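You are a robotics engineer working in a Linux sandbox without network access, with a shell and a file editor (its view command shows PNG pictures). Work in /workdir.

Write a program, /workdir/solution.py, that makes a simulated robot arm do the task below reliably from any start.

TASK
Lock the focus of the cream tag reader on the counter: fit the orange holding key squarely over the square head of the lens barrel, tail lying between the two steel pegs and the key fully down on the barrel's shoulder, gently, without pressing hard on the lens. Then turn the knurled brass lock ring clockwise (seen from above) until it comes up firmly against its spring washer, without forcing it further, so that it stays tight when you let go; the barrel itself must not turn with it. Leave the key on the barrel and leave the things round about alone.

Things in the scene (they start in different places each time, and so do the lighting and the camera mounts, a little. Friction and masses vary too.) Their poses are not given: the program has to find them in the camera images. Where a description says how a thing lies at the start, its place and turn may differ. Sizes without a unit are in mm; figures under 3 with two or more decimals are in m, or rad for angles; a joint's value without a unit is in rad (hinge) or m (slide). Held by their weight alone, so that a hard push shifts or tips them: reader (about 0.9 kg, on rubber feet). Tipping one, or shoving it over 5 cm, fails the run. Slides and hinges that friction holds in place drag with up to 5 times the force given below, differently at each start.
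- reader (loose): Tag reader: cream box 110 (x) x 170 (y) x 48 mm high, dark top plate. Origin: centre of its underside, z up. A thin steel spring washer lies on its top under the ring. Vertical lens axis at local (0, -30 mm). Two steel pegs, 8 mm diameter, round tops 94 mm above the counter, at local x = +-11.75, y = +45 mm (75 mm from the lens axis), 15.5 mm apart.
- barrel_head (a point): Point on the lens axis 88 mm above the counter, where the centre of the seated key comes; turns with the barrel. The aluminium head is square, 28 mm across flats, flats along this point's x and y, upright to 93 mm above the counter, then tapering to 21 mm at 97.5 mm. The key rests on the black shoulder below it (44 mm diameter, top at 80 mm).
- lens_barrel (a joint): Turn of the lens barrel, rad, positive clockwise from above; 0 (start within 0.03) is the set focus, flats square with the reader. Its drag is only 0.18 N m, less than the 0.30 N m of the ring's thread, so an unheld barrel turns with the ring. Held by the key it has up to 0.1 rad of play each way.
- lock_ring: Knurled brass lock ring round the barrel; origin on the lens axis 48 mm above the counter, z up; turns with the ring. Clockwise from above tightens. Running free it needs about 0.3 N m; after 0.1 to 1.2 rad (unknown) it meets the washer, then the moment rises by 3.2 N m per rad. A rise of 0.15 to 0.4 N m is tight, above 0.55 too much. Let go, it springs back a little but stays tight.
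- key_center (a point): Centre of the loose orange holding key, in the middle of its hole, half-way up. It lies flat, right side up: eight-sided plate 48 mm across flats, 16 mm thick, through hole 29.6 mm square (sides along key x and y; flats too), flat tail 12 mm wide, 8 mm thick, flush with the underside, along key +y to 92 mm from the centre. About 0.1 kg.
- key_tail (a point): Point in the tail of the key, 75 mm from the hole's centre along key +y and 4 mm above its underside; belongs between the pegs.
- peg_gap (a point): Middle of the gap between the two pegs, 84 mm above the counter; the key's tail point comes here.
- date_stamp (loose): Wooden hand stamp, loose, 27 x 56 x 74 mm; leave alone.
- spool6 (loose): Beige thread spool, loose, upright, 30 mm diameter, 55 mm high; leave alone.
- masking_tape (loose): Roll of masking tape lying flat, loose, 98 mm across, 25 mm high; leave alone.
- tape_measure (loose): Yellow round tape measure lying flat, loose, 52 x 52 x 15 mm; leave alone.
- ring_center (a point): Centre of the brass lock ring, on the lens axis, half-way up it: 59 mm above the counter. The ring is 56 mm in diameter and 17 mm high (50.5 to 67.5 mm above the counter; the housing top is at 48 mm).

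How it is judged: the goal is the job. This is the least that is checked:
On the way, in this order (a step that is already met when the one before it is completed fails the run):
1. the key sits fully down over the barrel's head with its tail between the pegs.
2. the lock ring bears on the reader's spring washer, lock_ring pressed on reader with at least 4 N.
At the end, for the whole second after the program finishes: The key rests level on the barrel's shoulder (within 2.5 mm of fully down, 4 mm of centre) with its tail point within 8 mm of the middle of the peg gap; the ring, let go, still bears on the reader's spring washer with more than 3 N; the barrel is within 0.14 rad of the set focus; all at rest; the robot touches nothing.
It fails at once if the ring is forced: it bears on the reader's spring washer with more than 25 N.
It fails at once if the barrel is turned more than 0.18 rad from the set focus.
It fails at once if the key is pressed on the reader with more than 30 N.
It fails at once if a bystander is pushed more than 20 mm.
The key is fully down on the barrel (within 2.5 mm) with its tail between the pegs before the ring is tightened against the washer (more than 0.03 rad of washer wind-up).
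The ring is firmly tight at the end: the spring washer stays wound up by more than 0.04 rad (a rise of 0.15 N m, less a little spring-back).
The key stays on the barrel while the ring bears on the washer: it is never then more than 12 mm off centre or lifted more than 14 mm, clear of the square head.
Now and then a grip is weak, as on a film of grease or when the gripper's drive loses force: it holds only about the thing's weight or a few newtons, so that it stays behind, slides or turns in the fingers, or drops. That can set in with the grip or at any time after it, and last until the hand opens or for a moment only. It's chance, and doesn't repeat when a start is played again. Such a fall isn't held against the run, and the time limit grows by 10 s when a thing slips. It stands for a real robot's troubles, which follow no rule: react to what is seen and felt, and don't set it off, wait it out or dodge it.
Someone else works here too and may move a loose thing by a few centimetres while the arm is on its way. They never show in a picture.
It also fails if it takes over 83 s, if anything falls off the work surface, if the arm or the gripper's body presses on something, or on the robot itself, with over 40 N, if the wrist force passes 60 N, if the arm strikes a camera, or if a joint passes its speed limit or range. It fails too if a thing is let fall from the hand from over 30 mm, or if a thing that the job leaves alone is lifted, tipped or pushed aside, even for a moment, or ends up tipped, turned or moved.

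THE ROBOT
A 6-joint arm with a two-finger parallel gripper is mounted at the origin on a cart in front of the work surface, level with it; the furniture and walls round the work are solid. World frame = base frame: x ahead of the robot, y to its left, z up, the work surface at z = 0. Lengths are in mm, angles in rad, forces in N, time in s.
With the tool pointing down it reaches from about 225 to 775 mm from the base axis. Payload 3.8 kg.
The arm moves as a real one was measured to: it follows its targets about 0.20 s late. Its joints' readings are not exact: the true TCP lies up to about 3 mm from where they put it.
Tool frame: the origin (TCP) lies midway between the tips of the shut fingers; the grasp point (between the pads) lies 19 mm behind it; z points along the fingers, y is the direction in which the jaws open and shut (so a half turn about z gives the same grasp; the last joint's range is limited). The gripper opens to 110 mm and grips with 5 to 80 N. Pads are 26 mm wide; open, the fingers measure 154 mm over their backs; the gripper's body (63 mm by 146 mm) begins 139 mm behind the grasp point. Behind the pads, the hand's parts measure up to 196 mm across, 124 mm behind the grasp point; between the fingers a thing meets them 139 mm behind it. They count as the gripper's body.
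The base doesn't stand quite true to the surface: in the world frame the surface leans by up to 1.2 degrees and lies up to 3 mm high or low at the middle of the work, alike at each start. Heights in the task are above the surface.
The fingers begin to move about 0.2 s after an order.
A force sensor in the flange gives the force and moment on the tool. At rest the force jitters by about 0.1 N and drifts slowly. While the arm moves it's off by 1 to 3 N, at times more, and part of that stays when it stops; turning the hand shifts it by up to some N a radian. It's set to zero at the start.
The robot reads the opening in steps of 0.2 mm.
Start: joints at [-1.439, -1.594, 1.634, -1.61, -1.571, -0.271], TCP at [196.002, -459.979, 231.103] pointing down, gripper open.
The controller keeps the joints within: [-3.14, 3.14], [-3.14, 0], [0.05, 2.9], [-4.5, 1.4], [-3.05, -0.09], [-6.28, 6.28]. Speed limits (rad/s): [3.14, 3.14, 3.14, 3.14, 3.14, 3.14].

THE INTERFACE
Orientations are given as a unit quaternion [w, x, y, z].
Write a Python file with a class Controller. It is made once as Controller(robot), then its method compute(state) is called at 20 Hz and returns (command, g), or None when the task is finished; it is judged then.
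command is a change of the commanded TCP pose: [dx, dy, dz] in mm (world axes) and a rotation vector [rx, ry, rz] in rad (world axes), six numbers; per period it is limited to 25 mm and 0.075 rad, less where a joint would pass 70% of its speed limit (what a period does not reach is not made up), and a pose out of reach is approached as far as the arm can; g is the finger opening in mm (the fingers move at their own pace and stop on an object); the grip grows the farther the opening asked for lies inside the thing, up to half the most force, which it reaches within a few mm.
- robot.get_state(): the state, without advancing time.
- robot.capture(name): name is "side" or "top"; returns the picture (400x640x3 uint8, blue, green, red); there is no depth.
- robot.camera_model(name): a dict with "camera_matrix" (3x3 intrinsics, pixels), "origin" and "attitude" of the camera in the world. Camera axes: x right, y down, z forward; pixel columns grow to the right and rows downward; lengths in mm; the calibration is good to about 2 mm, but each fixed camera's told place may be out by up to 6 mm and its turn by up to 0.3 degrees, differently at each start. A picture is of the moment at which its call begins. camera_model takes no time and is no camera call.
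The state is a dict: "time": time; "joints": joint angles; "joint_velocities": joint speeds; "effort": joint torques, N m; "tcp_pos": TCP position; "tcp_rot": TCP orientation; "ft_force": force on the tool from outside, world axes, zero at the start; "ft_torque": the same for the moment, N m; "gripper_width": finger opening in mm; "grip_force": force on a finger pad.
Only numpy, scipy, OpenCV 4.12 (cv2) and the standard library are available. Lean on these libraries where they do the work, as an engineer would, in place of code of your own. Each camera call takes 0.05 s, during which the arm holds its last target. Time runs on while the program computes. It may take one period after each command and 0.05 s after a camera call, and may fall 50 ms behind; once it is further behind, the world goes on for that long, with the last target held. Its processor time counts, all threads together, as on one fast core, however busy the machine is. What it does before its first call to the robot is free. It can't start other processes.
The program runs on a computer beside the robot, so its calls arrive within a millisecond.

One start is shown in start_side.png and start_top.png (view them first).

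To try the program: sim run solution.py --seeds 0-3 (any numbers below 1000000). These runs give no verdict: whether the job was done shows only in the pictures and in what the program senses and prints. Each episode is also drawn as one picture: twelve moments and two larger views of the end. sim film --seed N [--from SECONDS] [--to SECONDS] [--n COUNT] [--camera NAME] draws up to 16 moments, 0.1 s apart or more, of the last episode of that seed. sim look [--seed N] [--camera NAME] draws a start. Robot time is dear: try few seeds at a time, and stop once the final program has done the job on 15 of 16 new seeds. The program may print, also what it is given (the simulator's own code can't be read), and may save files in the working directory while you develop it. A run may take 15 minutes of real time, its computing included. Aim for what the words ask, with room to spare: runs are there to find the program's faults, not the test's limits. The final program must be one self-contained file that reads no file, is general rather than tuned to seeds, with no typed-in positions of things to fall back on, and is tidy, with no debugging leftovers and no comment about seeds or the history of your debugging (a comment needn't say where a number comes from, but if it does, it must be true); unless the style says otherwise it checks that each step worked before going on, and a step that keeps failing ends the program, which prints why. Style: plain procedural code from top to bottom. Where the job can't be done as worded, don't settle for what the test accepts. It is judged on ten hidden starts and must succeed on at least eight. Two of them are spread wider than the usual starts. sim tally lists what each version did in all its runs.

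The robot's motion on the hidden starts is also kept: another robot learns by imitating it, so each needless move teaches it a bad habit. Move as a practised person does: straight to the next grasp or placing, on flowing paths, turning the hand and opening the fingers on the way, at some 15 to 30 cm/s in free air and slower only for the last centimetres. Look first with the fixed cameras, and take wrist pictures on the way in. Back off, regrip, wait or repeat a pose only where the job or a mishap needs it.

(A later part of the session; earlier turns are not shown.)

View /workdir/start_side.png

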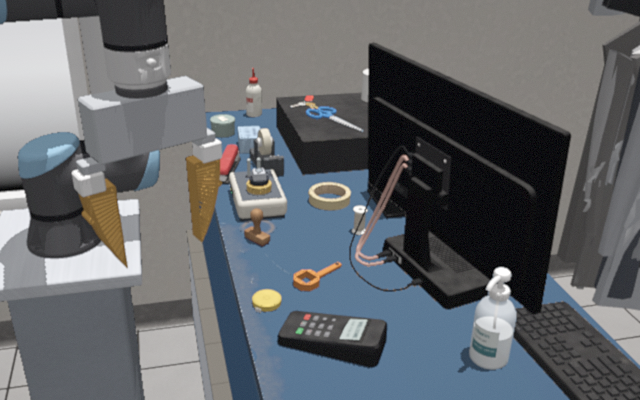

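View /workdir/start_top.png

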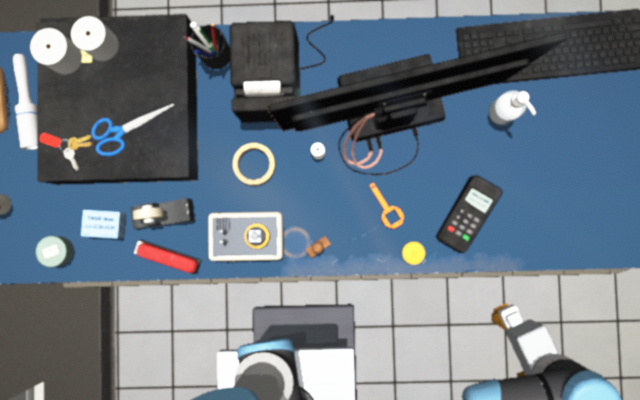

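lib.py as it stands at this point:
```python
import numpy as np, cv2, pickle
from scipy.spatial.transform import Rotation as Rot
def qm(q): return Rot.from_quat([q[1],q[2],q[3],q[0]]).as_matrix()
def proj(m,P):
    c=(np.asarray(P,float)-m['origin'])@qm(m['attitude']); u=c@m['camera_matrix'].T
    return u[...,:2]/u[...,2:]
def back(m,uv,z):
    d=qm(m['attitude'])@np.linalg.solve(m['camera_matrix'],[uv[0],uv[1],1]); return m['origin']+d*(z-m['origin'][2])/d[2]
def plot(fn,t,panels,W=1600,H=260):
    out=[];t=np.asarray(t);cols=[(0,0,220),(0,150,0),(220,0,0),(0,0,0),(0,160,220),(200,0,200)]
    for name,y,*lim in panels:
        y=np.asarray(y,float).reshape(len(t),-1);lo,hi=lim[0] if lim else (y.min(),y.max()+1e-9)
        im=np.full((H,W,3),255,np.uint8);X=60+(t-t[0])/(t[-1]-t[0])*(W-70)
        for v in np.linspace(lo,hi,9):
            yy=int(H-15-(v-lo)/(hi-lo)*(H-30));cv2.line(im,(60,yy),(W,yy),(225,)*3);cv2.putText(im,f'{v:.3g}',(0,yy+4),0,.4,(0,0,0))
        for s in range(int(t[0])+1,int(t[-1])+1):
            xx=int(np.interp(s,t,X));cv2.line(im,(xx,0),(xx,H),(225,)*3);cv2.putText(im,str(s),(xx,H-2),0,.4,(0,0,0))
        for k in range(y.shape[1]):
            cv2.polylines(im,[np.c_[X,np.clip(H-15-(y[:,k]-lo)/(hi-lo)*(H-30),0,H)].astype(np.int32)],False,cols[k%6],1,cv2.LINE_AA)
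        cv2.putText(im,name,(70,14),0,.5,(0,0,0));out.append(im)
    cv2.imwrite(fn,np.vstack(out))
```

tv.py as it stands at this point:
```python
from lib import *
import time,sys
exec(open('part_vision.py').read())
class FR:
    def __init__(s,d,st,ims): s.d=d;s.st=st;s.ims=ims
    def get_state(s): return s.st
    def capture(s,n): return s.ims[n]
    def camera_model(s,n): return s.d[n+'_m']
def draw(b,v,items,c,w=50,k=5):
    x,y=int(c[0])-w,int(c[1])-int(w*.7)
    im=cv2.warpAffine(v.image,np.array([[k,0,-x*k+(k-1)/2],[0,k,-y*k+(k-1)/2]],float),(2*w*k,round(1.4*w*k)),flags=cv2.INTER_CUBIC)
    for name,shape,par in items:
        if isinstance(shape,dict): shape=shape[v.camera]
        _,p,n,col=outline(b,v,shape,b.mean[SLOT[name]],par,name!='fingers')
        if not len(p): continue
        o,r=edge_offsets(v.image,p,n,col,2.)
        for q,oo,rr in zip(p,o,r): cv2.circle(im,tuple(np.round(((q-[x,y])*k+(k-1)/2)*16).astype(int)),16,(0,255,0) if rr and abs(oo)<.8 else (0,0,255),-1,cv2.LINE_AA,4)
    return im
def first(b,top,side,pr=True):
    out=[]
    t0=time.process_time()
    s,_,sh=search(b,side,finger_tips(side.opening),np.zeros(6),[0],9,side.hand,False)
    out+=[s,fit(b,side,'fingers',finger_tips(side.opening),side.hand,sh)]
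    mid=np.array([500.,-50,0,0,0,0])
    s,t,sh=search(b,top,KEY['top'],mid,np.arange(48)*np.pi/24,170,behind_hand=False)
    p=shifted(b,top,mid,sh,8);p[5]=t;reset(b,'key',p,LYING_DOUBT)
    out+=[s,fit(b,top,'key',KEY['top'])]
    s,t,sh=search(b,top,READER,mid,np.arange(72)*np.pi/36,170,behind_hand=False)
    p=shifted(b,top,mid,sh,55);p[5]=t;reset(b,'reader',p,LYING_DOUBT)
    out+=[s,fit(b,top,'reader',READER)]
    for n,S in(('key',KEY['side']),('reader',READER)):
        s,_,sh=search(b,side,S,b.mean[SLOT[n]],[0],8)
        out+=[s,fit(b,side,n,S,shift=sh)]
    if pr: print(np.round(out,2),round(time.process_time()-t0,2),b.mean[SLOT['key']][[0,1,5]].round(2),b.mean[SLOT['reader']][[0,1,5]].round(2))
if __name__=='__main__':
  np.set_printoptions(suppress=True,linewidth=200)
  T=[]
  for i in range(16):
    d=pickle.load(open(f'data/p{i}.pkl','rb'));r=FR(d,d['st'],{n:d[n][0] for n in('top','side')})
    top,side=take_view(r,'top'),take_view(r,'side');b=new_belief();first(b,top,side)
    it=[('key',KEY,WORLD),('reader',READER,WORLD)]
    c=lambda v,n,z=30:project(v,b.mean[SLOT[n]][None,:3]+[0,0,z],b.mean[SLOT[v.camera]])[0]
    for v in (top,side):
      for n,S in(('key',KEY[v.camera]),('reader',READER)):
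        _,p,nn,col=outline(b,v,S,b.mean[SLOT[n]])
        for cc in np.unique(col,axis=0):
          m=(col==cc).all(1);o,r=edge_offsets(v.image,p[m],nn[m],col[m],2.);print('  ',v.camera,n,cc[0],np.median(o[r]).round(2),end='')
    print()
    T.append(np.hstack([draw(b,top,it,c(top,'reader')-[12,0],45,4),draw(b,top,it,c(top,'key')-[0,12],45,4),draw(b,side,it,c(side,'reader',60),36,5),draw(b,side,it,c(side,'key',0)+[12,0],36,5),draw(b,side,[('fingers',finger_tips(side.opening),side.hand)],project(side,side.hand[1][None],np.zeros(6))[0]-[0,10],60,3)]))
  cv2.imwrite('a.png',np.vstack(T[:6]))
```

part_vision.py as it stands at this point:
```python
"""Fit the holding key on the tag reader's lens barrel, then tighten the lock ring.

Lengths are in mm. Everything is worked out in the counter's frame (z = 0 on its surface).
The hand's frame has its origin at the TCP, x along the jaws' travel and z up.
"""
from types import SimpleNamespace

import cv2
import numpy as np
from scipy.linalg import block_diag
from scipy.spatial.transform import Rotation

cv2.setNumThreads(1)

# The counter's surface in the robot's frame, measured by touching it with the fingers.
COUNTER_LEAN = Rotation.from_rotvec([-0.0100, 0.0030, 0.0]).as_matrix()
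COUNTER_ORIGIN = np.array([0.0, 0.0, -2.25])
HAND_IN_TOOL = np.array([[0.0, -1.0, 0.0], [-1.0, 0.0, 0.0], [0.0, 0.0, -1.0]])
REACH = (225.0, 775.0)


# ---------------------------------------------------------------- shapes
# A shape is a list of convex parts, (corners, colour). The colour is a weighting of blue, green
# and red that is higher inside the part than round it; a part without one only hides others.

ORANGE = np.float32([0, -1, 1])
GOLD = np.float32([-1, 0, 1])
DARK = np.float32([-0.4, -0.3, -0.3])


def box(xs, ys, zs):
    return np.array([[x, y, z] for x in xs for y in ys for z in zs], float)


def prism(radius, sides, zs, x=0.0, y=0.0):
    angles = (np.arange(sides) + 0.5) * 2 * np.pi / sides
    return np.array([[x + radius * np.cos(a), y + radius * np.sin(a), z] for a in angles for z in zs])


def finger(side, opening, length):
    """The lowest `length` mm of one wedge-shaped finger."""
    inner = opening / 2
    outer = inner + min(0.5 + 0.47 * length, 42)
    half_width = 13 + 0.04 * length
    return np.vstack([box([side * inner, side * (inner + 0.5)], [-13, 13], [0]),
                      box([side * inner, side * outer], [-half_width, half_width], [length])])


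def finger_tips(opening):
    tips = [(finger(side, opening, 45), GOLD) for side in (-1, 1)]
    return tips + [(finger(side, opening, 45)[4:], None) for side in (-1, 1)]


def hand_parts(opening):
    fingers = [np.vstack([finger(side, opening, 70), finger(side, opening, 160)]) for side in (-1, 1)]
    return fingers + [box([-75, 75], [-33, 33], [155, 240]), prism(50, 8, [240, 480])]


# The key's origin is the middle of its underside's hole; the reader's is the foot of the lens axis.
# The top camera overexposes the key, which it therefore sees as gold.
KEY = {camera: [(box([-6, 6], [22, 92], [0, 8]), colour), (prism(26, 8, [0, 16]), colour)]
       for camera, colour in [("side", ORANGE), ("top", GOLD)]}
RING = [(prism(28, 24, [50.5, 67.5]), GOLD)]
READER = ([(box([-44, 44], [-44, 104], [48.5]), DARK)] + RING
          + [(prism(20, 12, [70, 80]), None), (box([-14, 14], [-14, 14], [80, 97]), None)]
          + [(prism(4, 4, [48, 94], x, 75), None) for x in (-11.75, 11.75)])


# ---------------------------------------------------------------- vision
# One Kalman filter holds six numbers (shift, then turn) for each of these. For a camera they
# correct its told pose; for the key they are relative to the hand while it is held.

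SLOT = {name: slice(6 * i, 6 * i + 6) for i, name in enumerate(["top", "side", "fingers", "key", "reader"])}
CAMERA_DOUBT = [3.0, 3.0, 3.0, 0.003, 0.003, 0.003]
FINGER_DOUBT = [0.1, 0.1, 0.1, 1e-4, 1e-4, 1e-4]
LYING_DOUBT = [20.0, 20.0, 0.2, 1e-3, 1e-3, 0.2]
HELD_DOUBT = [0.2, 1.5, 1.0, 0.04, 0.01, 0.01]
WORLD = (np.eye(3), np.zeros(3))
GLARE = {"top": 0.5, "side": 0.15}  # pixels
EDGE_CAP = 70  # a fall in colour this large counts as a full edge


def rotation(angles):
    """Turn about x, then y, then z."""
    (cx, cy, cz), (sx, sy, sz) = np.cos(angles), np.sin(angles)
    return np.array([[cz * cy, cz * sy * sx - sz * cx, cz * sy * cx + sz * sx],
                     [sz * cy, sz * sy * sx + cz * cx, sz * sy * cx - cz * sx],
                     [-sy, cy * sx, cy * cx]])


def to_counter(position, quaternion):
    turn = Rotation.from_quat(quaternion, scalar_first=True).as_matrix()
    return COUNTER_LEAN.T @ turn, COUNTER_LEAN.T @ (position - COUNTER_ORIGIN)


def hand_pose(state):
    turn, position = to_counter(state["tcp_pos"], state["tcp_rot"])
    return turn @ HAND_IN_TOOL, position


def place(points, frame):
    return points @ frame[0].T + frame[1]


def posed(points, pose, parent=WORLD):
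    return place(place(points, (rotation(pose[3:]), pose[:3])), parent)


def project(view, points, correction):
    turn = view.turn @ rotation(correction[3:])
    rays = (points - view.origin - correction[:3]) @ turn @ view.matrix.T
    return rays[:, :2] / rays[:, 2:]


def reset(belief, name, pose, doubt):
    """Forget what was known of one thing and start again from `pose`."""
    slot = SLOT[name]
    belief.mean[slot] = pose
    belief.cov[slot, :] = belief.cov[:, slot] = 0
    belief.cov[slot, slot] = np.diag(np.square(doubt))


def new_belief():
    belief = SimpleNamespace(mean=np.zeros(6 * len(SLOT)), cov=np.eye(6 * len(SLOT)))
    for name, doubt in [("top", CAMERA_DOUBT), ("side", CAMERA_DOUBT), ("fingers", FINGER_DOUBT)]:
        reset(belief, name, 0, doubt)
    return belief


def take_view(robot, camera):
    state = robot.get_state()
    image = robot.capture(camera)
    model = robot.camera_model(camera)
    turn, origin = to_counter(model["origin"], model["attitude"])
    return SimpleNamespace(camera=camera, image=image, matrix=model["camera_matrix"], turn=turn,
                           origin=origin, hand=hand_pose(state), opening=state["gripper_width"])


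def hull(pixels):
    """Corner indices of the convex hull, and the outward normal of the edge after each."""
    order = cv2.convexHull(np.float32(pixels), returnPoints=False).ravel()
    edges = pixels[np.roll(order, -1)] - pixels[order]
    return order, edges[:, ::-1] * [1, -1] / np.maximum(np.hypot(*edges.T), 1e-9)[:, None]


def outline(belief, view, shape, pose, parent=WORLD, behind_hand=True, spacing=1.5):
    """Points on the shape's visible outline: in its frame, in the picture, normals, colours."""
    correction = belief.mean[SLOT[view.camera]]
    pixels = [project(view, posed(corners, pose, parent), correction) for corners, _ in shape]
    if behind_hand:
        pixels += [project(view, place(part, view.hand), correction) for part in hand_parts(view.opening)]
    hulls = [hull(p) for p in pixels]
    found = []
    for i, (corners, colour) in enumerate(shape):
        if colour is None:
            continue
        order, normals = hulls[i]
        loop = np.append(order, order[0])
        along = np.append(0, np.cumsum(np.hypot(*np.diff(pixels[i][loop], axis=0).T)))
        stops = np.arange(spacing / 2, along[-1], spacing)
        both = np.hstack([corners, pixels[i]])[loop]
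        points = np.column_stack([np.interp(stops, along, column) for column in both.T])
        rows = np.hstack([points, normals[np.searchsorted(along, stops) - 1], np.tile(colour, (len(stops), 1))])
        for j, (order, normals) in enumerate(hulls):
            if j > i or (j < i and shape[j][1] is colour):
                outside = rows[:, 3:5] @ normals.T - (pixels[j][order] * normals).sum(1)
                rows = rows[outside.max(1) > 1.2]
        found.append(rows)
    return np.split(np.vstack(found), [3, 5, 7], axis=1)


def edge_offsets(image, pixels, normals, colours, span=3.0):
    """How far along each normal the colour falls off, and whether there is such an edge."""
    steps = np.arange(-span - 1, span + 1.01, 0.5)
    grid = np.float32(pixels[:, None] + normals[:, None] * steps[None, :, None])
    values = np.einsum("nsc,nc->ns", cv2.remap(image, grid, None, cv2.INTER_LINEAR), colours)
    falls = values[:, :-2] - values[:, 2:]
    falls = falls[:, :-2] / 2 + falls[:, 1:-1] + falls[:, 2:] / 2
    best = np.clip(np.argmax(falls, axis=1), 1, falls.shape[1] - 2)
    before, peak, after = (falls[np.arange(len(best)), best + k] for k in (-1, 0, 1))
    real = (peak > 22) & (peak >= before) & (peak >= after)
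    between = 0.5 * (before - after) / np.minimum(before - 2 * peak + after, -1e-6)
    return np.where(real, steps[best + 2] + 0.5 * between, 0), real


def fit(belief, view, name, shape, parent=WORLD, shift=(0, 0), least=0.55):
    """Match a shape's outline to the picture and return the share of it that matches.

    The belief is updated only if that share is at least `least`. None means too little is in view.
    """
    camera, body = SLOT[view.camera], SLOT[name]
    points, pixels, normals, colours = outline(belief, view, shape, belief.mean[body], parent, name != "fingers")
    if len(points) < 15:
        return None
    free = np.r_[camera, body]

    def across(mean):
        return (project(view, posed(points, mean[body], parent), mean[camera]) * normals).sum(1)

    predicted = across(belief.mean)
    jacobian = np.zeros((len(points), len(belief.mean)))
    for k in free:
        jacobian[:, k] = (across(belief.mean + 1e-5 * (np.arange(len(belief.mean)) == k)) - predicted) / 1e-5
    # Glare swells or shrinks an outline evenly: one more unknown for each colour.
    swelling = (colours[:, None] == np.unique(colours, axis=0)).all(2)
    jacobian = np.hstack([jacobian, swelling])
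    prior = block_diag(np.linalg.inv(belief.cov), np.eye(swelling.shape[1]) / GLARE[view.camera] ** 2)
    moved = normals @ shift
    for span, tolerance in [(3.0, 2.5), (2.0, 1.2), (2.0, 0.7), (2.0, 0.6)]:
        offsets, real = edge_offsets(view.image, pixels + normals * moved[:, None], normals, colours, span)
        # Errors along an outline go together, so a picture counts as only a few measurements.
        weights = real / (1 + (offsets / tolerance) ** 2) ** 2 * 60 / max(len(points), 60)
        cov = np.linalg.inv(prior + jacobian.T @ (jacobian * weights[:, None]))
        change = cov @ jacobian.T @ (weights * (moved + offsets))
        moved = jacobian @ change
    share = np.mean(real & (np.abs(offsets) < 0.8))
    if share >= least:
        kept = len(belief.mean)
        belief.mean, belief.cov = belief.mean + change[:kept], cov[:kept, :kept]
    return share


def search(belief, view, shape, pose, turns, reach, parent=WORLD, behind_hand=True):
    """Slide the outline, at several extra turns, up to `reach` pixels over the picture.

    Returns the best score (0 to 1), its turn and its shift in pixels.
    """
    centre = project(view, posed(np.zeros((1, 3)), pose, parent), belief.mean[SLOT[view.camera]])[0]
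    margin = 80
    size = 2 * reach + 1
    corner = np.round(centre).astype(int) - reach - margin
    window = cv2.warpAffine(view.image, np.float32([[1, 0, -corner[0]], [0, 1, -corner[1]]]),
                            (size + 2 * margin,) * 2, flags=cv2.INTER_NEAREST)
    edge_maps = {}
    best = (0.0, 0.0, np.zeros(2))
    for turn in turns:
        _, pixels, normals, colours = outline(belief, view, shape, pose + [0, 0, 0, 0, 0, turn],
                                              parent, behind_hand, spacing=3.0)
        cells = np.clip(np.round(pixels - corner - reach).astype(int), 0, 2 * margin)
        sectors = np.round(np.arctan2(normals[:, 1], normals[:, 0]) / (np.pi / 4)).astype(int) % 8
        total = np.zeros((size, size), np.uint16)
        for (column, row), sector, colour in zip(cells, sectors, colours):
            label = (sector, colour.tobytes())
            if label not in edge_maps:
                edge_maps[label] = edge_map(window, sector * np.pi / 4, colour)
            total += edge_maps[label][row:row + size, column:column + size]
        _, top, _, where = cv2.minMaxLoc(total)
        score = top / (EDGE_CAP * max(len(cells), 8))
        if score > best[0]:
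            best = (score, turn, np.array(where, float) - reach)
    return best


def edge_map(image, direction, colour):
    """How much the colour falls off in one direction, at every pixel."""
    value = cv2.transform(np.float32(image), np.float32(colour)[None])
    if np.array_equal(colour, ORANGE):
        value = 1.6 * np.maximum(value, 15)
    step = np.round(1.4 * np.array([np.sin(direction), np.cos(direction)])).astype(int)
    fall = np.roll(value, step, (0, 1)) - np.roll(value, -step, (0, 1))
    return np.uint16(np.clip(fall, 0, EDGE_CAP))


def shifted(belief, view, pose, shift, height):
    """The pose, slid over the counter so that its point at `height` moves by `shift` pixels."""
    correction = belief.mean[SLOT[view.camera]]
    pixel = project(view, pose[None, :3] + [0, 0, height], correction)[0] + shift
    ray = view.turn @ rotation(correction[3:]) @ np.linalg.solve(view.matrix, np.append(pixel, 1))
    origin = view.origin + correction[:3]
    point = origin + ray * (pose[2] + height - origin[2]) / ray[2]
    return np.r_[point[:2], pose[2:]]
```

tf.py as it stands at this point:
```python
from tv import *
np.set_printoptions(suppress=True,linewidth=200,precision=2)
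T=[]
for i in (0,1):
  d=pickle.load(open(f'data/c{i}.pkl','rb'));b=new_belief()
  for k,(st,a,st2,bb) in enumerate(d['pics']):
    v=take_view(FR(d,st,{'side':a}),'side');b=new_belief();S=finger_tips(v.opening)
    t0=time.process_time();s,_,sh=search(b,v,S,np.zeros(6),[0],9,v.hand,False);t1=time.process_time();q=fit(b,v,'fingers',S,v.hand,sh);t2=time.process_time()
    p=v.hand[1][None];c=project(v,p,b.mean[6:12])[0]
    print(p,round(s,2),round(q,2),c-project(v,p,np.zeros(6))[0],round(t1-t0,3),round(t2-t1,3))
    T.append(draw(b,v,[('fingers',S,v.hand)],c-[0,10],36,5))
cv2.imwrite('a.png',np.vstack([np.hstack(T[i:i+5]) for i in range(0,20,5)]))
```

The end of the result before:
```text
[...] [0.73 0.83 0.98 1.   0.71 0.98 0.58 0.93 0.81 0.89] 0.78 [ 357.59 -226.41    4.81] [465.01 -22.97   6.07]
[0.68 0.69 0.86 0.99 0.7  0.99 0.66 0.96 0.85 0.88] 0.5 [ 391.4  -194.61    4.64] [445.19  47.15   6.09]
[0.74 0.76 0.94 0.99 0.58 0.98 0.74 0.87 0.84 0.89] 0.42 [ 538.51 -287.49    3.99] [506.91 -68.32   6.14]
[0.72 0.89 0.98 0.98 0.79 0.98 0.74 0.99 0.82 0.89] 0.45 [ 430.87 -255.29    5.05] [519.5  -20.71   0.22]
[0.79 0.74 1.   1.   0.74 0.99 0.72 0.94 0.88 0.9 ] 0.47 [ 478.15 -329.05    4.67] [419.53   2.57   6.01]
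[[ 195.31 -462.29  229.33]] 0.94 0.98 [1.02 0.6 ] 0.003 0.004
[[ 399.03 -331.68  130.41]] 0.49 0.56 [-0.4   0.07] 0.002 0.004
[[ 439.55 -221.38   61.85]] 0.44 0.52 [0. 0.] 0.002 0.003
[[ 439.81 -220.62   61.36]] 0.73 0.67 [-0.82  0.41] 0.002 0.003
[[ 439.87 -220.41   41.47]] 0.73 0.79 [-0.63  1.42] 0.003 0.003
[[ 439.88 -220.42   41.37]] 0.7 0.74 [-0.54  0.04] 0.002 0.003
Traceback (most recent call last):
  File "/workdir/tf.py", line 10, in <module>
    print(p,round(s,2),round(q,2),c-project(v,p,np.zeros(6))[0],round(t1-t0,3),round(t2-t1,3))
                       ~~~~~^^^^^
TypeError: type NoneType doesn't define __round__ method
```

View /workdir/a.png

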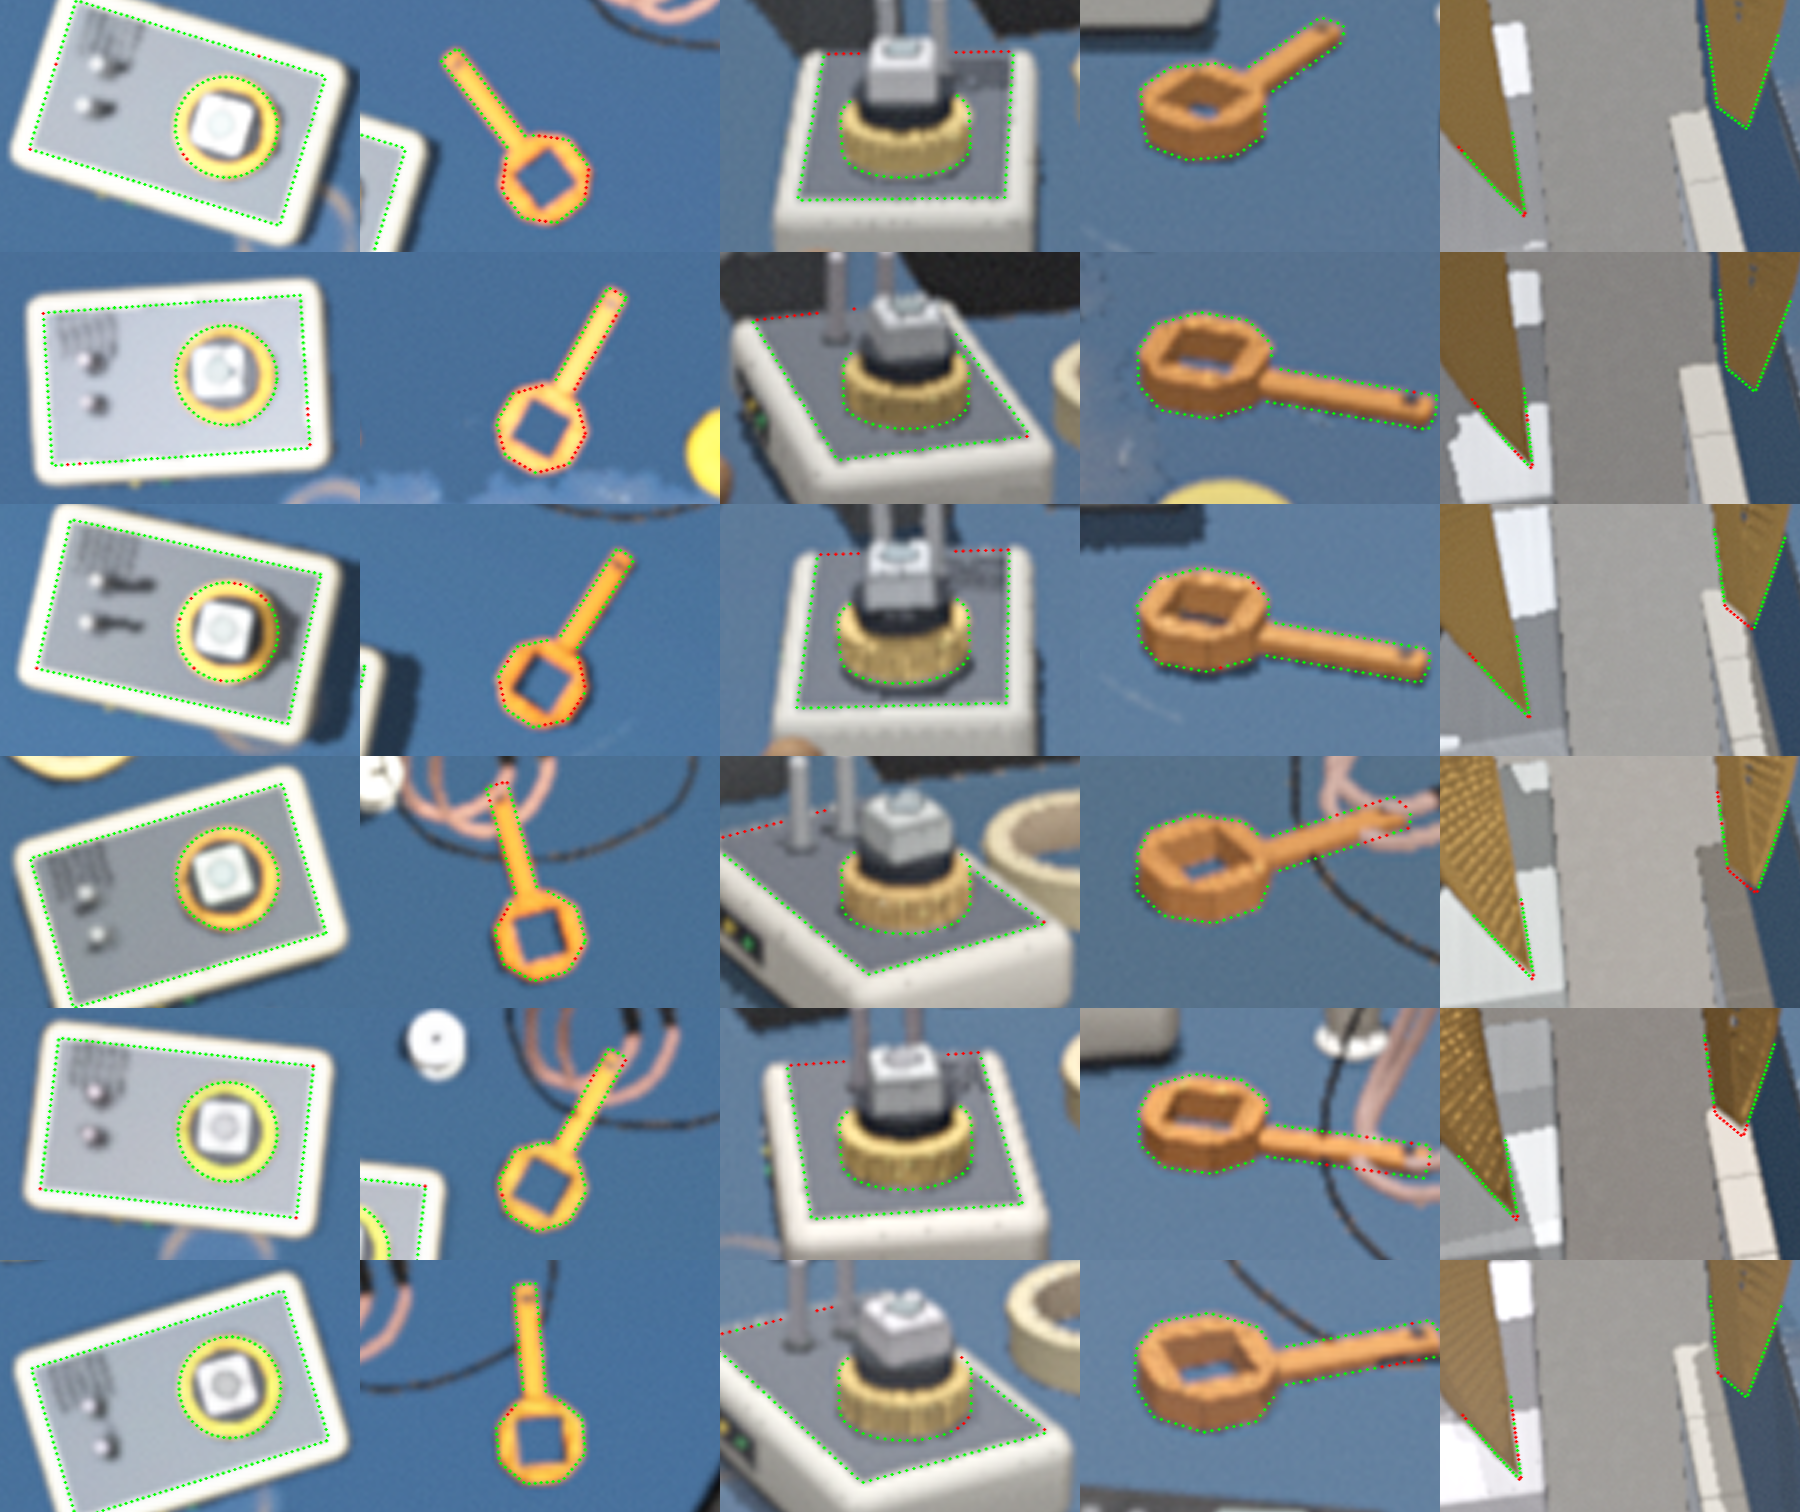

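```bash
cd /workdir; python3 - <<'E'
s=open('part_vision.py').read()
a=s.index("def finger(side");b=s.index("# The key's origin")
s=s[:a]+'''FINGER = np.array([[0, 0.5, 13], [45, 21, 15], [80, 36, 16.5], [160, 42, 19]], float)  # height, thickness, half width


def finger(side, opening, sections):
    return np.vstack([box([side * opening / 2, side * (opening / 2 + thickness)], [-half, half], [height])
                      for height, thickness, half in sections])


def finger_tips(opening):
    return [(finger(side, opening, sections), colour)
            for sections, colour in [(FINGER[:2], GOLD), (FINGER[1:], None)] for side in (-1, 1)]


def hand_parts(opening):
    return ([finger(side, opening, FINGER) for side in (-1, 1)]
            + [box([-75, 75], [-33, 33], [155, 240]), prism(50, 8, [240, 480])])


'''+s[b:]
open('part_vision.py','w').write(s)
E
cat > tf.py <<'E'
from tv import *
import tv
from scipy.optimize import least_squares
np.set_printoptions(suppress=True,linewidth=200,precision=2)
V=[];B=[]
for i in (0,1):
  d=pickle.load(open(f'data/c{i}.pkl','rb'));b=new_belief()
  for k,(st,a,st2,bb) in enumerate(d['pics'][:6]):
    v=take_view(FR(d,st,{'side':a}),'side');S=finger_tips(v.opening)
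    sh=search(b,v,S,np.zeros(6),[0],9,v.hand,False)[2] if k==0 else (0,0)
    q=fit(b,v,'fingers',S,v.hand,sh,0.3);V.append((i,v));print(q)
  B.append(b)
for it in range(3):
  obs=[]
  for i,v in V:
    P,p,n,c=outline(B[i],v,finger_tips(v.opening),np.zeros(6),v.hand,False);o,r=edge_offsets(v.image,p,n,c,2.)
    t=P[:,2]/45;th=FINGER[0,1]+(FINGER[1,1]-FINGER[0,1])*t;hw=FINGER[0,2]+(FINGER[1,2]-FINGER[0,2])*t
    obs.append((i,v,P[r],(p+n*o[:,None])[r],n[r],t[r],((np.abs(P[:,0])-v.opening/2)/th)[r],(P[:,1]/hw)[r]))
  def res(x):
    R=[]
    for i,v,P,p,n,t,a,bb in obs:
      Q=np.c_[np.sign(P[:,0])*(v.opening/2+x[4]+a*(x[0]+(x[1]-x[0])*t)),bb*(x[2]+(x[3]-x[2])*t),P[:,2]]
      R.append(((project(v,place(Q,v.hand),x[5+6*i:11+6*i]*CAMERA_DOUBT)-p)*n).sum(1))
    res.R=R
    return np.r_[np.concatenate(R),x[5:]*.3]
  s=least_squares(res,np.r_[FINGER[:2,1],FINGER[:2,2],0,np.zeros(12)],loss='cauchy',f_scale=.4);print(s.x,np.median(np.abs(s.fun)))
  FINGER[:2,1]=s.x[:2];FINGER[:2,2]=s.x[2:4]
  for i in(0,1):B[i].mean[6:12]=s.x[5+6*i:11+6*i]*CAMERA_DOUBT
T=[]
for i,v in V:
    S=finger_tips(v.opening);p=v.hand[1][None];c=project(v,p,B[i].mean[6:12])[0]
    b=new_belief();b.mean[:]=B[i].mean;q=fit(b,v,'fingers',S,v.hand,least=0);print(round(q,2),project(v,p,b.mean[6:12])[0]-c)
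    T.append(draw(B[i],v,[('fingers',S,v.hand)],c-[0,10],45,5))
cv2.imwrite('a.png',np.vstack([np.hstack(T[i:i+4]) for i in range(0,12,4)]))
E
python3 tf.py
```

View /workdir/a.png

```text
0.9444444444444444
0.4827586206896552
0.6122448979591837
0.6212121212121212
0.6140350877192983
0.94
0.872093023255814
0.864406779661017
0.9791666666666666
0.8923076923076924
0.6363636363636364
1.0
[ 1.73 25.42 13.11 12.76  0.05 -1.7  -0.64  1.29 -0.56  1.5  -1.92 -2.43  0.1   0.37  0.4   0.67 -0.8 ] 0.1443532804871935
[ 1.91 25.23 13.12 12.73  0.07 -1.55 -0.79  1.29 -0.56  1.35 -1.67 -2.29 -0.18  0.41  0.48  0.5  -0.95] 0.13618766669839455
[ 1.96 25.28 13.09 12.72  0.05 -1.58 -0.76  1.25 -0.55  1.38 -1.71 -2.33 -0.21  0.38  0.51  0.52 -0.83] 0.14382043589532573
1.0 [-0.06  0.06]
0.69 [0.21 0.  ]
0.65 [ 0.09 -0.08]
0.8 [-0.03 -0.03]
0.78 [-0.02  0.08]
0.92 [-0.02  0.2 ]
1.0 [-0.02  0.14]
1.0 [-0.08 -0.01]
1.0 [-0.04 -0.02]
1.0 [-0.05 -0.14]
1.0 [0.14 0.3 ]
1.0 [0.05 0.03]
```

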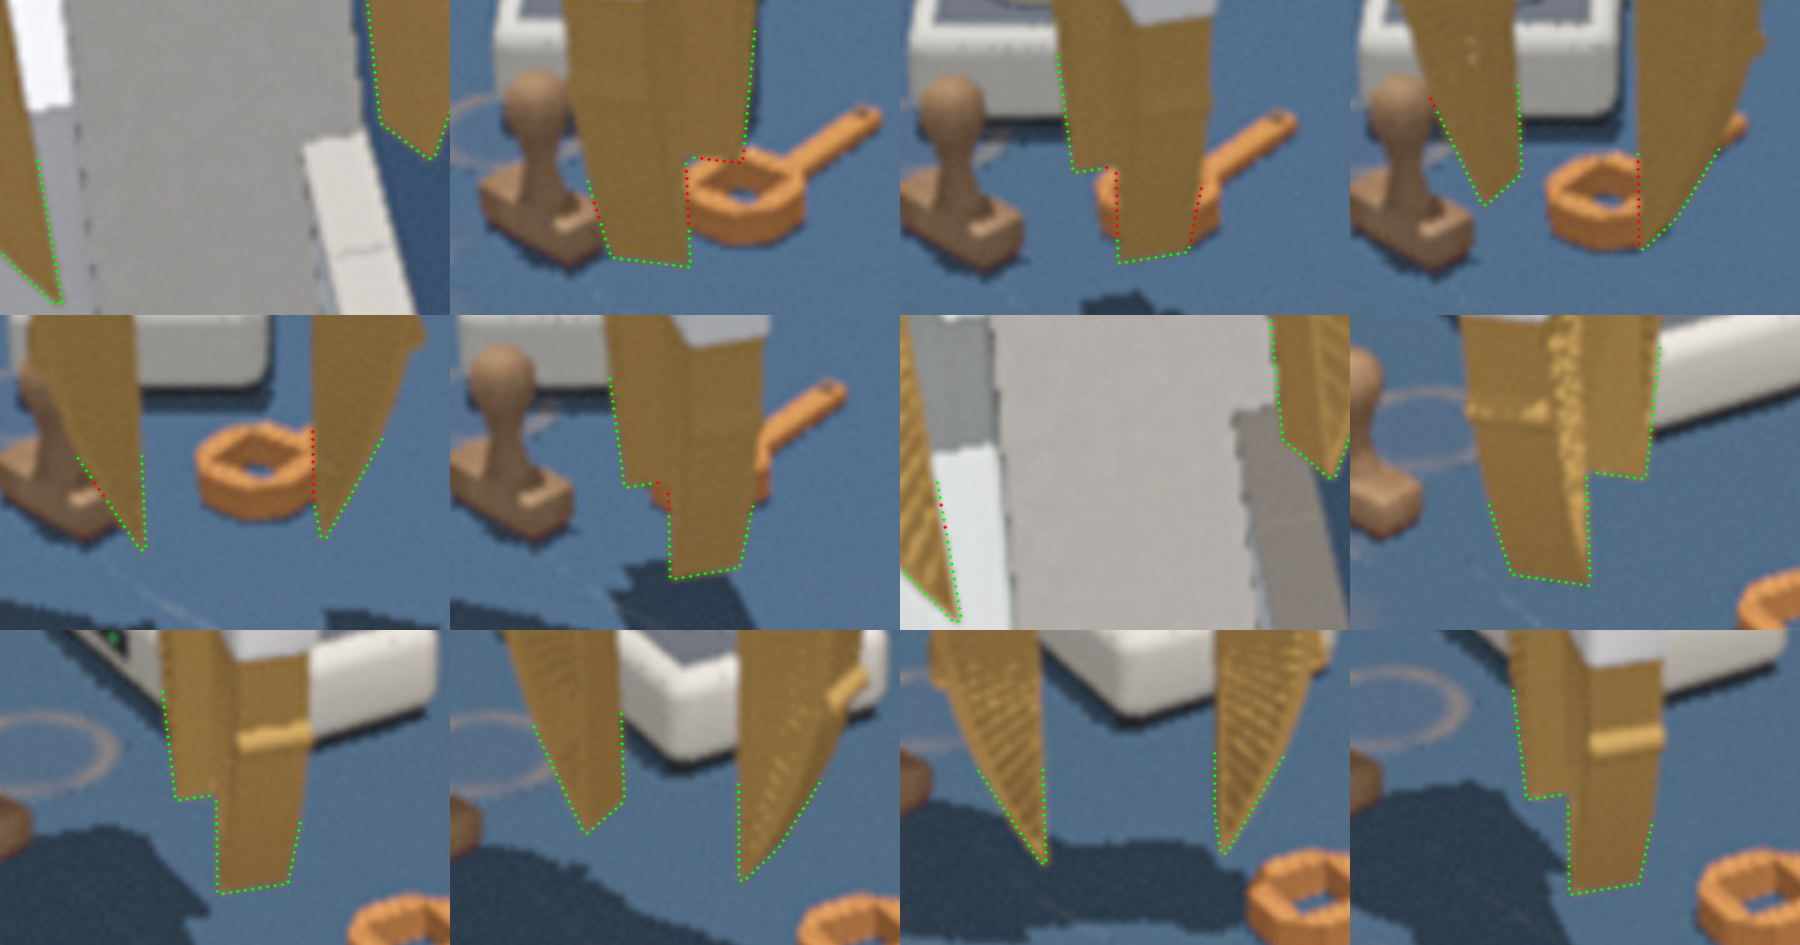

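```bash
cd /workdir; python3 - <<'E'
s=open('part_vision.py').read()
s=s.replace("[[0, 0.5, 13], [45, 21, 15], [80, 36, 16.5], [160, 42, 19]]","[[0, 2, 13], [45, 25.3, 13], [80, 40, 14], [160, 44, 18]]")
s=s.replace('FINGER_DOUBT = [0.1, 0.1, 0.1, 1e-4, 1e-4, 1e-4]\n','')
s=s.replace('''    for name, doubt in [("top", CAMERA_DOUBT), ("side", CAMERA_DOUBT), ("fingers", FINGER_DOUBT)]:
        reset(belief, name, 0, doubt)
''','''    for camera in ("top", "side"):
        reset(belief, camera, 0, CAMERA_DOUBT)
''')
open('part_vision.py','w').write(s)
E
cat > part_motion.py <<'E'


def copy_of(belief):
    return SimpleNamespace(mean=belief.mean.copy(), cov=belief.cov.copy())


def pose_of(belief, name):
    return belief.mean[SLOT[name]].copy()


def shape_of(name, view):
    return KEY[view.camera] if name == "key" else READER


def sight_fingers(belief, view, doubt=0.4, reach=0):
    """Tie the side camera to the hand by the finger tips it shows."""
    reset(belief, "fingers", 0, [doubt] * 3 + [1e-4] * 3)
    shape = finger_tips(view.opening)
    shift = search(belief, view, shape, np.zeros(6), [0], reach, view.hand, False)[2] if reach else (0, 0)
    fit(belief, view, "fingers", shape, view.hand, shift)


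def find(belief, view, name, around, turns, reach):
    """Look for a thing that lies level within `reach` pixels of a pose; True if it is found."""
    shape = shape_of(name, view)
    _, turn, shift = search(belief, view, shape, around, turns, reach, behind_hand=reach < 100)
    pose = shifted(belief, view, around, shift, 8 if name == "key" else 55) + [0, 0, 0, 0, 0, turn]
    trial = copy_of(belief)
    for least in (0, 0.7):
        reset(trial, name, pose, LYING_DOUBT)
        share = fit(trial, view, name, shape, least=least)
        pose = pose_of(trial, name)
    if share is None or share < 0.7:
        return False
    belief.mean, belief.cov = trial.mean, trial.cov
    return True


def survey(belief, top, side, name):
    """Search the whole counter for a thing from above, then confirm it from the side."""
    below_camera = np.r_[top.origin[:2], 0, 0, 0, 0]
    if not find(belief, top, name, below_camera, np.linspace(-np.pi, np.pi, 60, endpoint=False), 170):
        return False
    shift = search(belief, side, shape_of(name, side), pose_of(belief, name), [0], 8)[2]
    fit(belief, side, name, shape_of(name, side), shift=shift)
    return True


def follow(belief, view, name):
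    """Keep track of a lying thing; True if somebody has moved it."""
    share = fit(belief, view, name, shape_of(name, view), least=0.72)
    if share is None or share >= 0.72:
        return False
    pose = pose_of(belief, name)
    trial = copy_of(belief)
    if not find(trial, view, name, pose, np.linspace(-0.6, 0.6, 13), 30):
        return False
    if np.abs((pose_of(trial, name) - pose) * [1, 1, 0, 0, 0, 75]).max() < 3:
        return False
    belief.mean, belief.cov = trial.mean, trial.cov
    print(f"the {name} has been moved")
    return True


def key_has_slipped(belief, view):
    """Keep track of the key in the fingers; True if it has left its place there."""
    held = pose_of(belief, "key")
    trial = copy_of(belief)
    reset(trial, "key", held, np.multiply(HELD_DOUBT, [1, 2, 3, 3, 1, 1]))
    share = fit(trial, view, "key", KEY["side"], view.hand, least=0.4)
    log("held", share, pose_of(trial, "key"))
    if share is None:
        return False
    if share < 0.4 or np.abs((pose_of(trial, "key") - held) * [0, 1, 1, 45, 0, 0]).max() > 3:
        return True
    fit(belief, view, "key", KEY["side"], view.hand)
    return False


# ---------------------------------------------------------------- motion
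# A target is (x, y, z, yaw) of the hand, which always points straight down at the counter.

PERIOD = 0.05
SPEED, TURN_SPEED, ACCELERATION = 300.0, 1.15, 1100.0
LOOK_EVERY = 0.3

KEY_WIDTH, KEY_OPEN, KEY_GRIP = 48.0, 58.0, 42.0
TIP_CLEARANCE = 2.5
HOVER_HEIGHT = 85.0
CARRY_HEIGHT, HEAD_TOP, SHOULDER = 113.0, 97.5, 80.0

RING_WIDTH, RING_OPEN, RING_GRIP = 56.0, 70.0, 46.0
SWING = 0.75


class GiveUp(Exception):
    """A step keeps failing."""


def wrap(angle):
    return (angle + np.pi) % (2 * np.pi) - np.pi


def where(arm):
    """The hand's measured place and yaw."""
    turn, position = hand_pose(arm.state)
    return np.append(position, arm.target[3] + wrap(np.arctan2(turn[1, 0], turn[0, 0]) - arm.target[3]))


def wrench(arm):
    """Force on the hand, and the moment about its axis."""
    return np.append(arm.state["ft_force"] @ COUNTER_LEAN, arm.state["ft_torque"] @ COUNTER_LEAN[:, 2])


def command(arm, target):
    """One period's command towards a target, within what the controller accepts."""
    step = np.array(target, float) - arm.target
    step[:3] *= min(1, 24 / max(np.linalg.norm(step[:3]), 1e-9))
    step[3] = np.clip(step[3], -0.073, 0.073)
    arm.target = arm.target + step
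    turn = rotation([0, 0, arm.target[3]])
    spin = Rotation.from_matrix(turn @ arm.turn.T).as_rotvec()
    arm.turn = turn
    return np.r_[COUNTER_LEAN @ step[:3], COUNTER_LEAN @ spin], arm.opening


def smooth(progress):
    progress = np.clip(progress, 0, 1)
    return progress * progress * (3 - 2 * progress)


def travel(arm, route, overlaps=(), speeds=(), watch=None):
    """Flow through the targets that route() lists, each leg starting before the last has ended.

    The route is read again every period. If watch() returns a reason to stop, so does this.
    """
    start = arm.target
    stops = np.array(route(), float)
    legs = np.diff(stops, axis=0, prepend=[start])
    lengths = np.linalg.norm(legs[:, :3], axis=1)
    durations = np.max([1.5 * lengths / (speeds or SPEED), 1.5 * np.abs(legs[:, 3]) / TURN_SPEED,
                        np.sqrt(6 * lengths / ACCELERATION), np.full(len(legs), PERIOD)], axis=0)
    shared = np.minimum(overlaps, 0.6 * np.minimum(durations[:-1], durations[1:]))
    begins = arm.state["time"] + np.append(0, np.cumsum(durations[:-1] - shared))
    while True:
        reason = watch and watch()
        if reason:
            return reason
        progress = (arm.robot.get_state()["time"] + PERIOD - begins) / durations
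        stops += 0.35 * (route() - stops)
        yield command(arm, start + smooth(progress) @ np.diff(stops, axis=0, prepend=[start]))
        if progress.min() >= 1 and np.abs((stops[-1] - arm.target) * [1, 1, 1, 100]).max() < 0.1:
            return None


def rise(arm, height):
    above = [*arm.target[:2], max(height, arm.target[2]), arm.target[3]]
    yield from travel(arm, lambda: [above])


def glance(arm):
    """A side picture if one is due, else None."""
    if arm.state["time"] < arm.next_look:
        return None
    arm.next_look = arm.state["time"] + LOOK_EVERY - PERIOD / 2
    return take_view(arm.robot, "side")


def grip(arm, opening, width):
    """Close gently on a thing; True if the fingers press on it at the expected width."""
    for _ in range(24):
        arm.opening = max(opening, arm.opening - 3)
        yield command(arm, arm.target)
        if arm.state["grip_force"] > 25:
            break
    return abs(arm.state["gripper_width"] - width) < 2.5


def let_go(arm, opening):
    arm.opening = opening
    for _ in range(20):
        yield command(arm, arm.target)
        if arm.state["gripper_width"] > opening - 4:
            break


# ---------------------------------------------------------------- the job

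def pick_key(arm, belief):
    """Grasp the key across its flats. Returns what went wrong, or None."""
    half_turns = np.round((arm.target[3] - pose_of(belief, "key")[5]) / np.pi)

    def route():
        x, y, z, _, _, yaw = pose_of(belief, "key")
        return [[x, y, z + height, yaw + half_turns * np.pi] for height in (HOVER_HEIGHT, 20, TIP_CLEARANCE)]

    def watch():
        view = glance(arm) if arm.target[2] > route()[1][2] else None
        if view:
            if np.linalg.norm(view.hand[1] - pose_of(belief, "key")[:3]) < 220:
                sight_fingers(belief, view)
            if follow(belief, view, "key") and arm.target[2] < route()[0][2] + 10:
                return "the key was moved"
            log("key", pose_of(belief, "key"))
        if wrench(arm)[2] > 15:
            return "a finger struck something"

    arm.opening = KEY_OPEN
    trouble = yield from travel(arm, route, [0.4, 0.25], [SPEED, SPEED, 60], watch)
    if trouble:
        return trouble
    if not (yield from grip(arm, KEY_GRIP, KEY_WIDTH)):
        return "the fingers missed the key"
    turn, position = hand_pose(arm.state)
    offset = (pose_of(belief, "key")[:3] - position) @ turn
    reset(belief, "key", [0, offset[1], offset[2], 0, 0, -half_turns * np.pi], HELD_DOUBT)
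    return None


def over_barrel(belief, height, near_yaw):
    """The hand's target that puts the held key's underside at `height` on the lens axis."""
    reader, held = pose_of(belief, "reader"), pose_of(belief, "key")
    yaw = near_yaw + wrap(reader[5] - held[5] - near_yaw)
    return np.append(reader[:3] + [0, 0, height] - rotation([0, 0, yaw]) @ held[:3], yaw)


def key_lost(arm):
    return abs(arm.state["gripper_width"] - KEY_WIDTH) > 3


def carry_key(arm, belief):
    """Bring the key to just above the barrel's head. Returns what went wrong, or None."""
    start = arm.target

    def route():
        above, near = (over_barrel(belief, height, start[3]) for height in (CARRY_HEIGHT, HEAD_TOP + 3.5))
        return [[*start[:2], above[2], start[3]], above, near]

    def watch():
        if key_lost(arm):
            return "the key dropped"
        view = glance(arm)
        if view:
            sight_fingers(belief, view)
            if key_has_slipped(belief, view):
                return "the key slipped"
            follow(belief, view, "reader")
            log("reader", pose_of(belief, "reader"), pose_of(belief, "key"))

    return (yield from travel(arm, route, [0.4, 0.25], watch=watch))


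def seat_key(arm, belief):
    """Lower the key onto the shoulder, yielding sideways. Returns what went wrong, or None."""
    underside = pose_of(belief, "key")[2]
    zero = wrench(arm)
    deadline = arm.state["time"] + 6
    while arm.state["time"] < deadline:
        if key_lost(arm):
            return "the key dropped"
        height = where(arm)[2] + underside
        if height > HEAD_TOP + 0.5:
            zero += 0.3 * (wrench(arm) - zero)
        load = wrench(arm) - zero
        if height < SHOULDER + 1.8 and load[2] > 2:
            log("seated", height, load, where(arm))
            yield command(arm, [*arm.target[:2], where(arm)[2], arm.target[3]])
            return None
        if height < SHOULDER - 2.5:
            return "the key slid up in the fingers"
        speed = np.interp(arm.target[2] + underside, [80.5, 83, 88, 91], [4, 18, 18, 9])
        step = np.zeros(4)
        step[2] = np.clip(speed * PERIOD * (1 - load[2] / 5), -0.6, speed * PERIOD) * -1
        slack = np.array([1.2, 1.2, 0, 0.05])
        step += np.clip((load - np.clip(load, -slack, slack)) * [0.04, 0.04, 0, 0.01], -0.3, 0.3)
        yield command(arm, arm.target + step)
    return "the key would not go down"


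def tighten_ring(arm, belief):
    yield from let_go(arm, RING_OPEN)
    x, y, z, yaw = where(arm)
    held = pose_of(belief, "key")
    centre = np.array([x, y, z]) + rotation([0, 0, yaw]) @ held[:3]
    goal = [*centre[:2], centre[2] - SHOULDER + 48 + 3, yaw + SWING]
    yield from travel(arm, lambda: [goal])
    take_view(arm.robot, "side")
    zs = []
    for _ in range(4):
        yield command(arm, arm.target)
        zs.append(wrench(arm))
    zero = np.mean(zs, axis=0)
    yield from grip(arm, RING_GRIP, RING_WIDTH)
    while arm.target[3] > yaw - SWING and wrench(arm)[3] - zero[3] < 0.55:
        yield command(arm, arm.target - [0, 0, 0, 0.015])
    log("ring", wrench(arm) - zero, where(arm)[3] - yaw)
    for _ in range(10):
        yield command(arm, arm.target)
    log("ring", wrench(arm) - zero, where(arm)[3] - yaw)
    yield from let_go(arm, RING_OPEN)
    yield from rise(arm, 140)
    take_view(arm.robot, "side")


def job(arm):
    belief = new_belief()
    top, side = take_view(arm.robot, "top"), take_view(arm.robot, "side")
    sight_fingers(belief, side, doubt=2.0, reach=9)
    for name in ("key", "reader"):
        if not survey(belief, top, side, name):
            raise GiveUp(f"the {name} is nowhere to be seen")
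    yield command(arm, arm.target)
    for step in (pick_key, carry_key, seat_key):
        trouble = yield from step(arm, belief)
        log(step.__name__, trouble)
        if trouble:
            for _ in range(5):
                take_view(arm.robot, "side"); take_view(arm.robot, "top")
                for _ in range(4):
                    yield command(arm, arm.target)
            raise GiveUp(trouble)
    yield from tighten_ring(arm, belief)


def log(*a): pass


class Controller:
    def __init__(self, robot):
        state = robot.get_state()
        turn, position = hand_pose(state)
        target = np.append(position, np.arctan2(turn[1, 0], turn[0, 0]))
        self.arm = SimpleNamespace(robot=robot, state=state, target=target, turn=turn,
                                   opening=state["gripper_width"], next_look=0.0)
        self.steps = job(self.arm)

    def compute(self, state):
        self.arm.state = state
        try:
            return next(self.steps, None)
        except GiveUp as reason:
            print(f"stopped: {reason}")
            return None
E
cat > part_dev.py <<'E'


import pickle as _pk
_D=dict(log=[],views=[],msg=[]);_T=[0]
np.set_printoptions(suppress=True,precision=3,linewidth=200)
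def log(*a): _D['msg'].append((_T[0],)+a)
_tv=take_view
def take_view(robot,camera):
    v=_tv(robot,camera);_D['views'].append((_T[0],dict(vars(v))));return v
_C=Controller
class Controller(_C):
    def __init__(s,robot):
        s.id='%d_%d'%tuple(np.abs(robot.camera_model('top')['origin'][:2]*10)); _C.__init__(s,robot)
    def compute(s,st):
        _T[0]=st['time']
        try: r=_C.compute(s,st)
        except Exception:
            import traceback;print(traceback.format_exc());r=None
        _D['log'].append((st,s.arm.target.copy(),s.arm.opening,where(s.arm),wrench(s.arm)))
        if r is None:
            _pk.dump(_D,open(f'data/r{s.id}.pkl','wb'));print('log',s.id)
            for m in _D['msg']:
                if m[1] not in('key','held','reader'): print('%.2f'%m[0],*m[1:])
        return r
E
cat > pl.py <<'E'
from lib import *
import sys
np.set_printoptions(suppress=True,precision=3,linewidth=200)
d=pickle.load(open(f'data/r{sys.argv[1]}.pkl','rb'));t0=float(sys.argv[2]) if len(sys.argv)>2 else 0;t1=float(sys.argv[3]) if len(sys.argv)>3 else 99
L=[l for l in d['log'] if t0<=l[0]['time']<=t1];t=[l[0]['time'] for l in L];G=lambda k:np.array([l[0][k] for l in L]);C=lambda k:np.array([l[k] for l in L])
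v=np.linalg.norm(np.gradient(C(3)[:,:3],t,axis=0),axis=1)
plot('b.png',t,[('F',C(4)[:,:3]),('Tz',C(4)[:,3]),('z, speed',np.c_[C(1)[:,2],C(3)[:,2],v]),('w,g,grip',np.c_[G('gripper_width'),C(2),G('grip_force')]),('yaw',np.c_[C(1)[:,3],C(3)[:,3]])])
for m in d['msg']:
    if t0<=m[0]<=t1: print('%.2f'%m[0],*m[1:])
E
cat part_vision.py part_motion.py part_dev.py > dev.py; sim run dev.py --seeds 0-1
```

```text
seed 0: ran (6.37 s, 0.23 s of it while the program computed)
  peaks (forces smoothed over 0.04 s; joint_speed as a share of its limit): {'wrist_N': 2.44, 'joint_speed': 0.48}
  printed:
    stopped: the fingers missed the key
    log 4124_899
    3.58 pick_key the fingers missed the key
seed 1: ran (6.22 s, 0.27 s of it while the program computed)
  peaks (forces smoothed over 0.04 s; joint_speed as a share of its limit): {'wrist_N': 1.81, 'joint_speed': 0.2}
  printed:
    stopped: the fingers missed the key
    log 4122_1006
    3.42 pick_key the fingers missed the key
seed 0 drawn, picture: /workdir/pics/film_20_0.png
seed 1 drawn, picture: /workdir/pics/film_20_1.png
2 run
```

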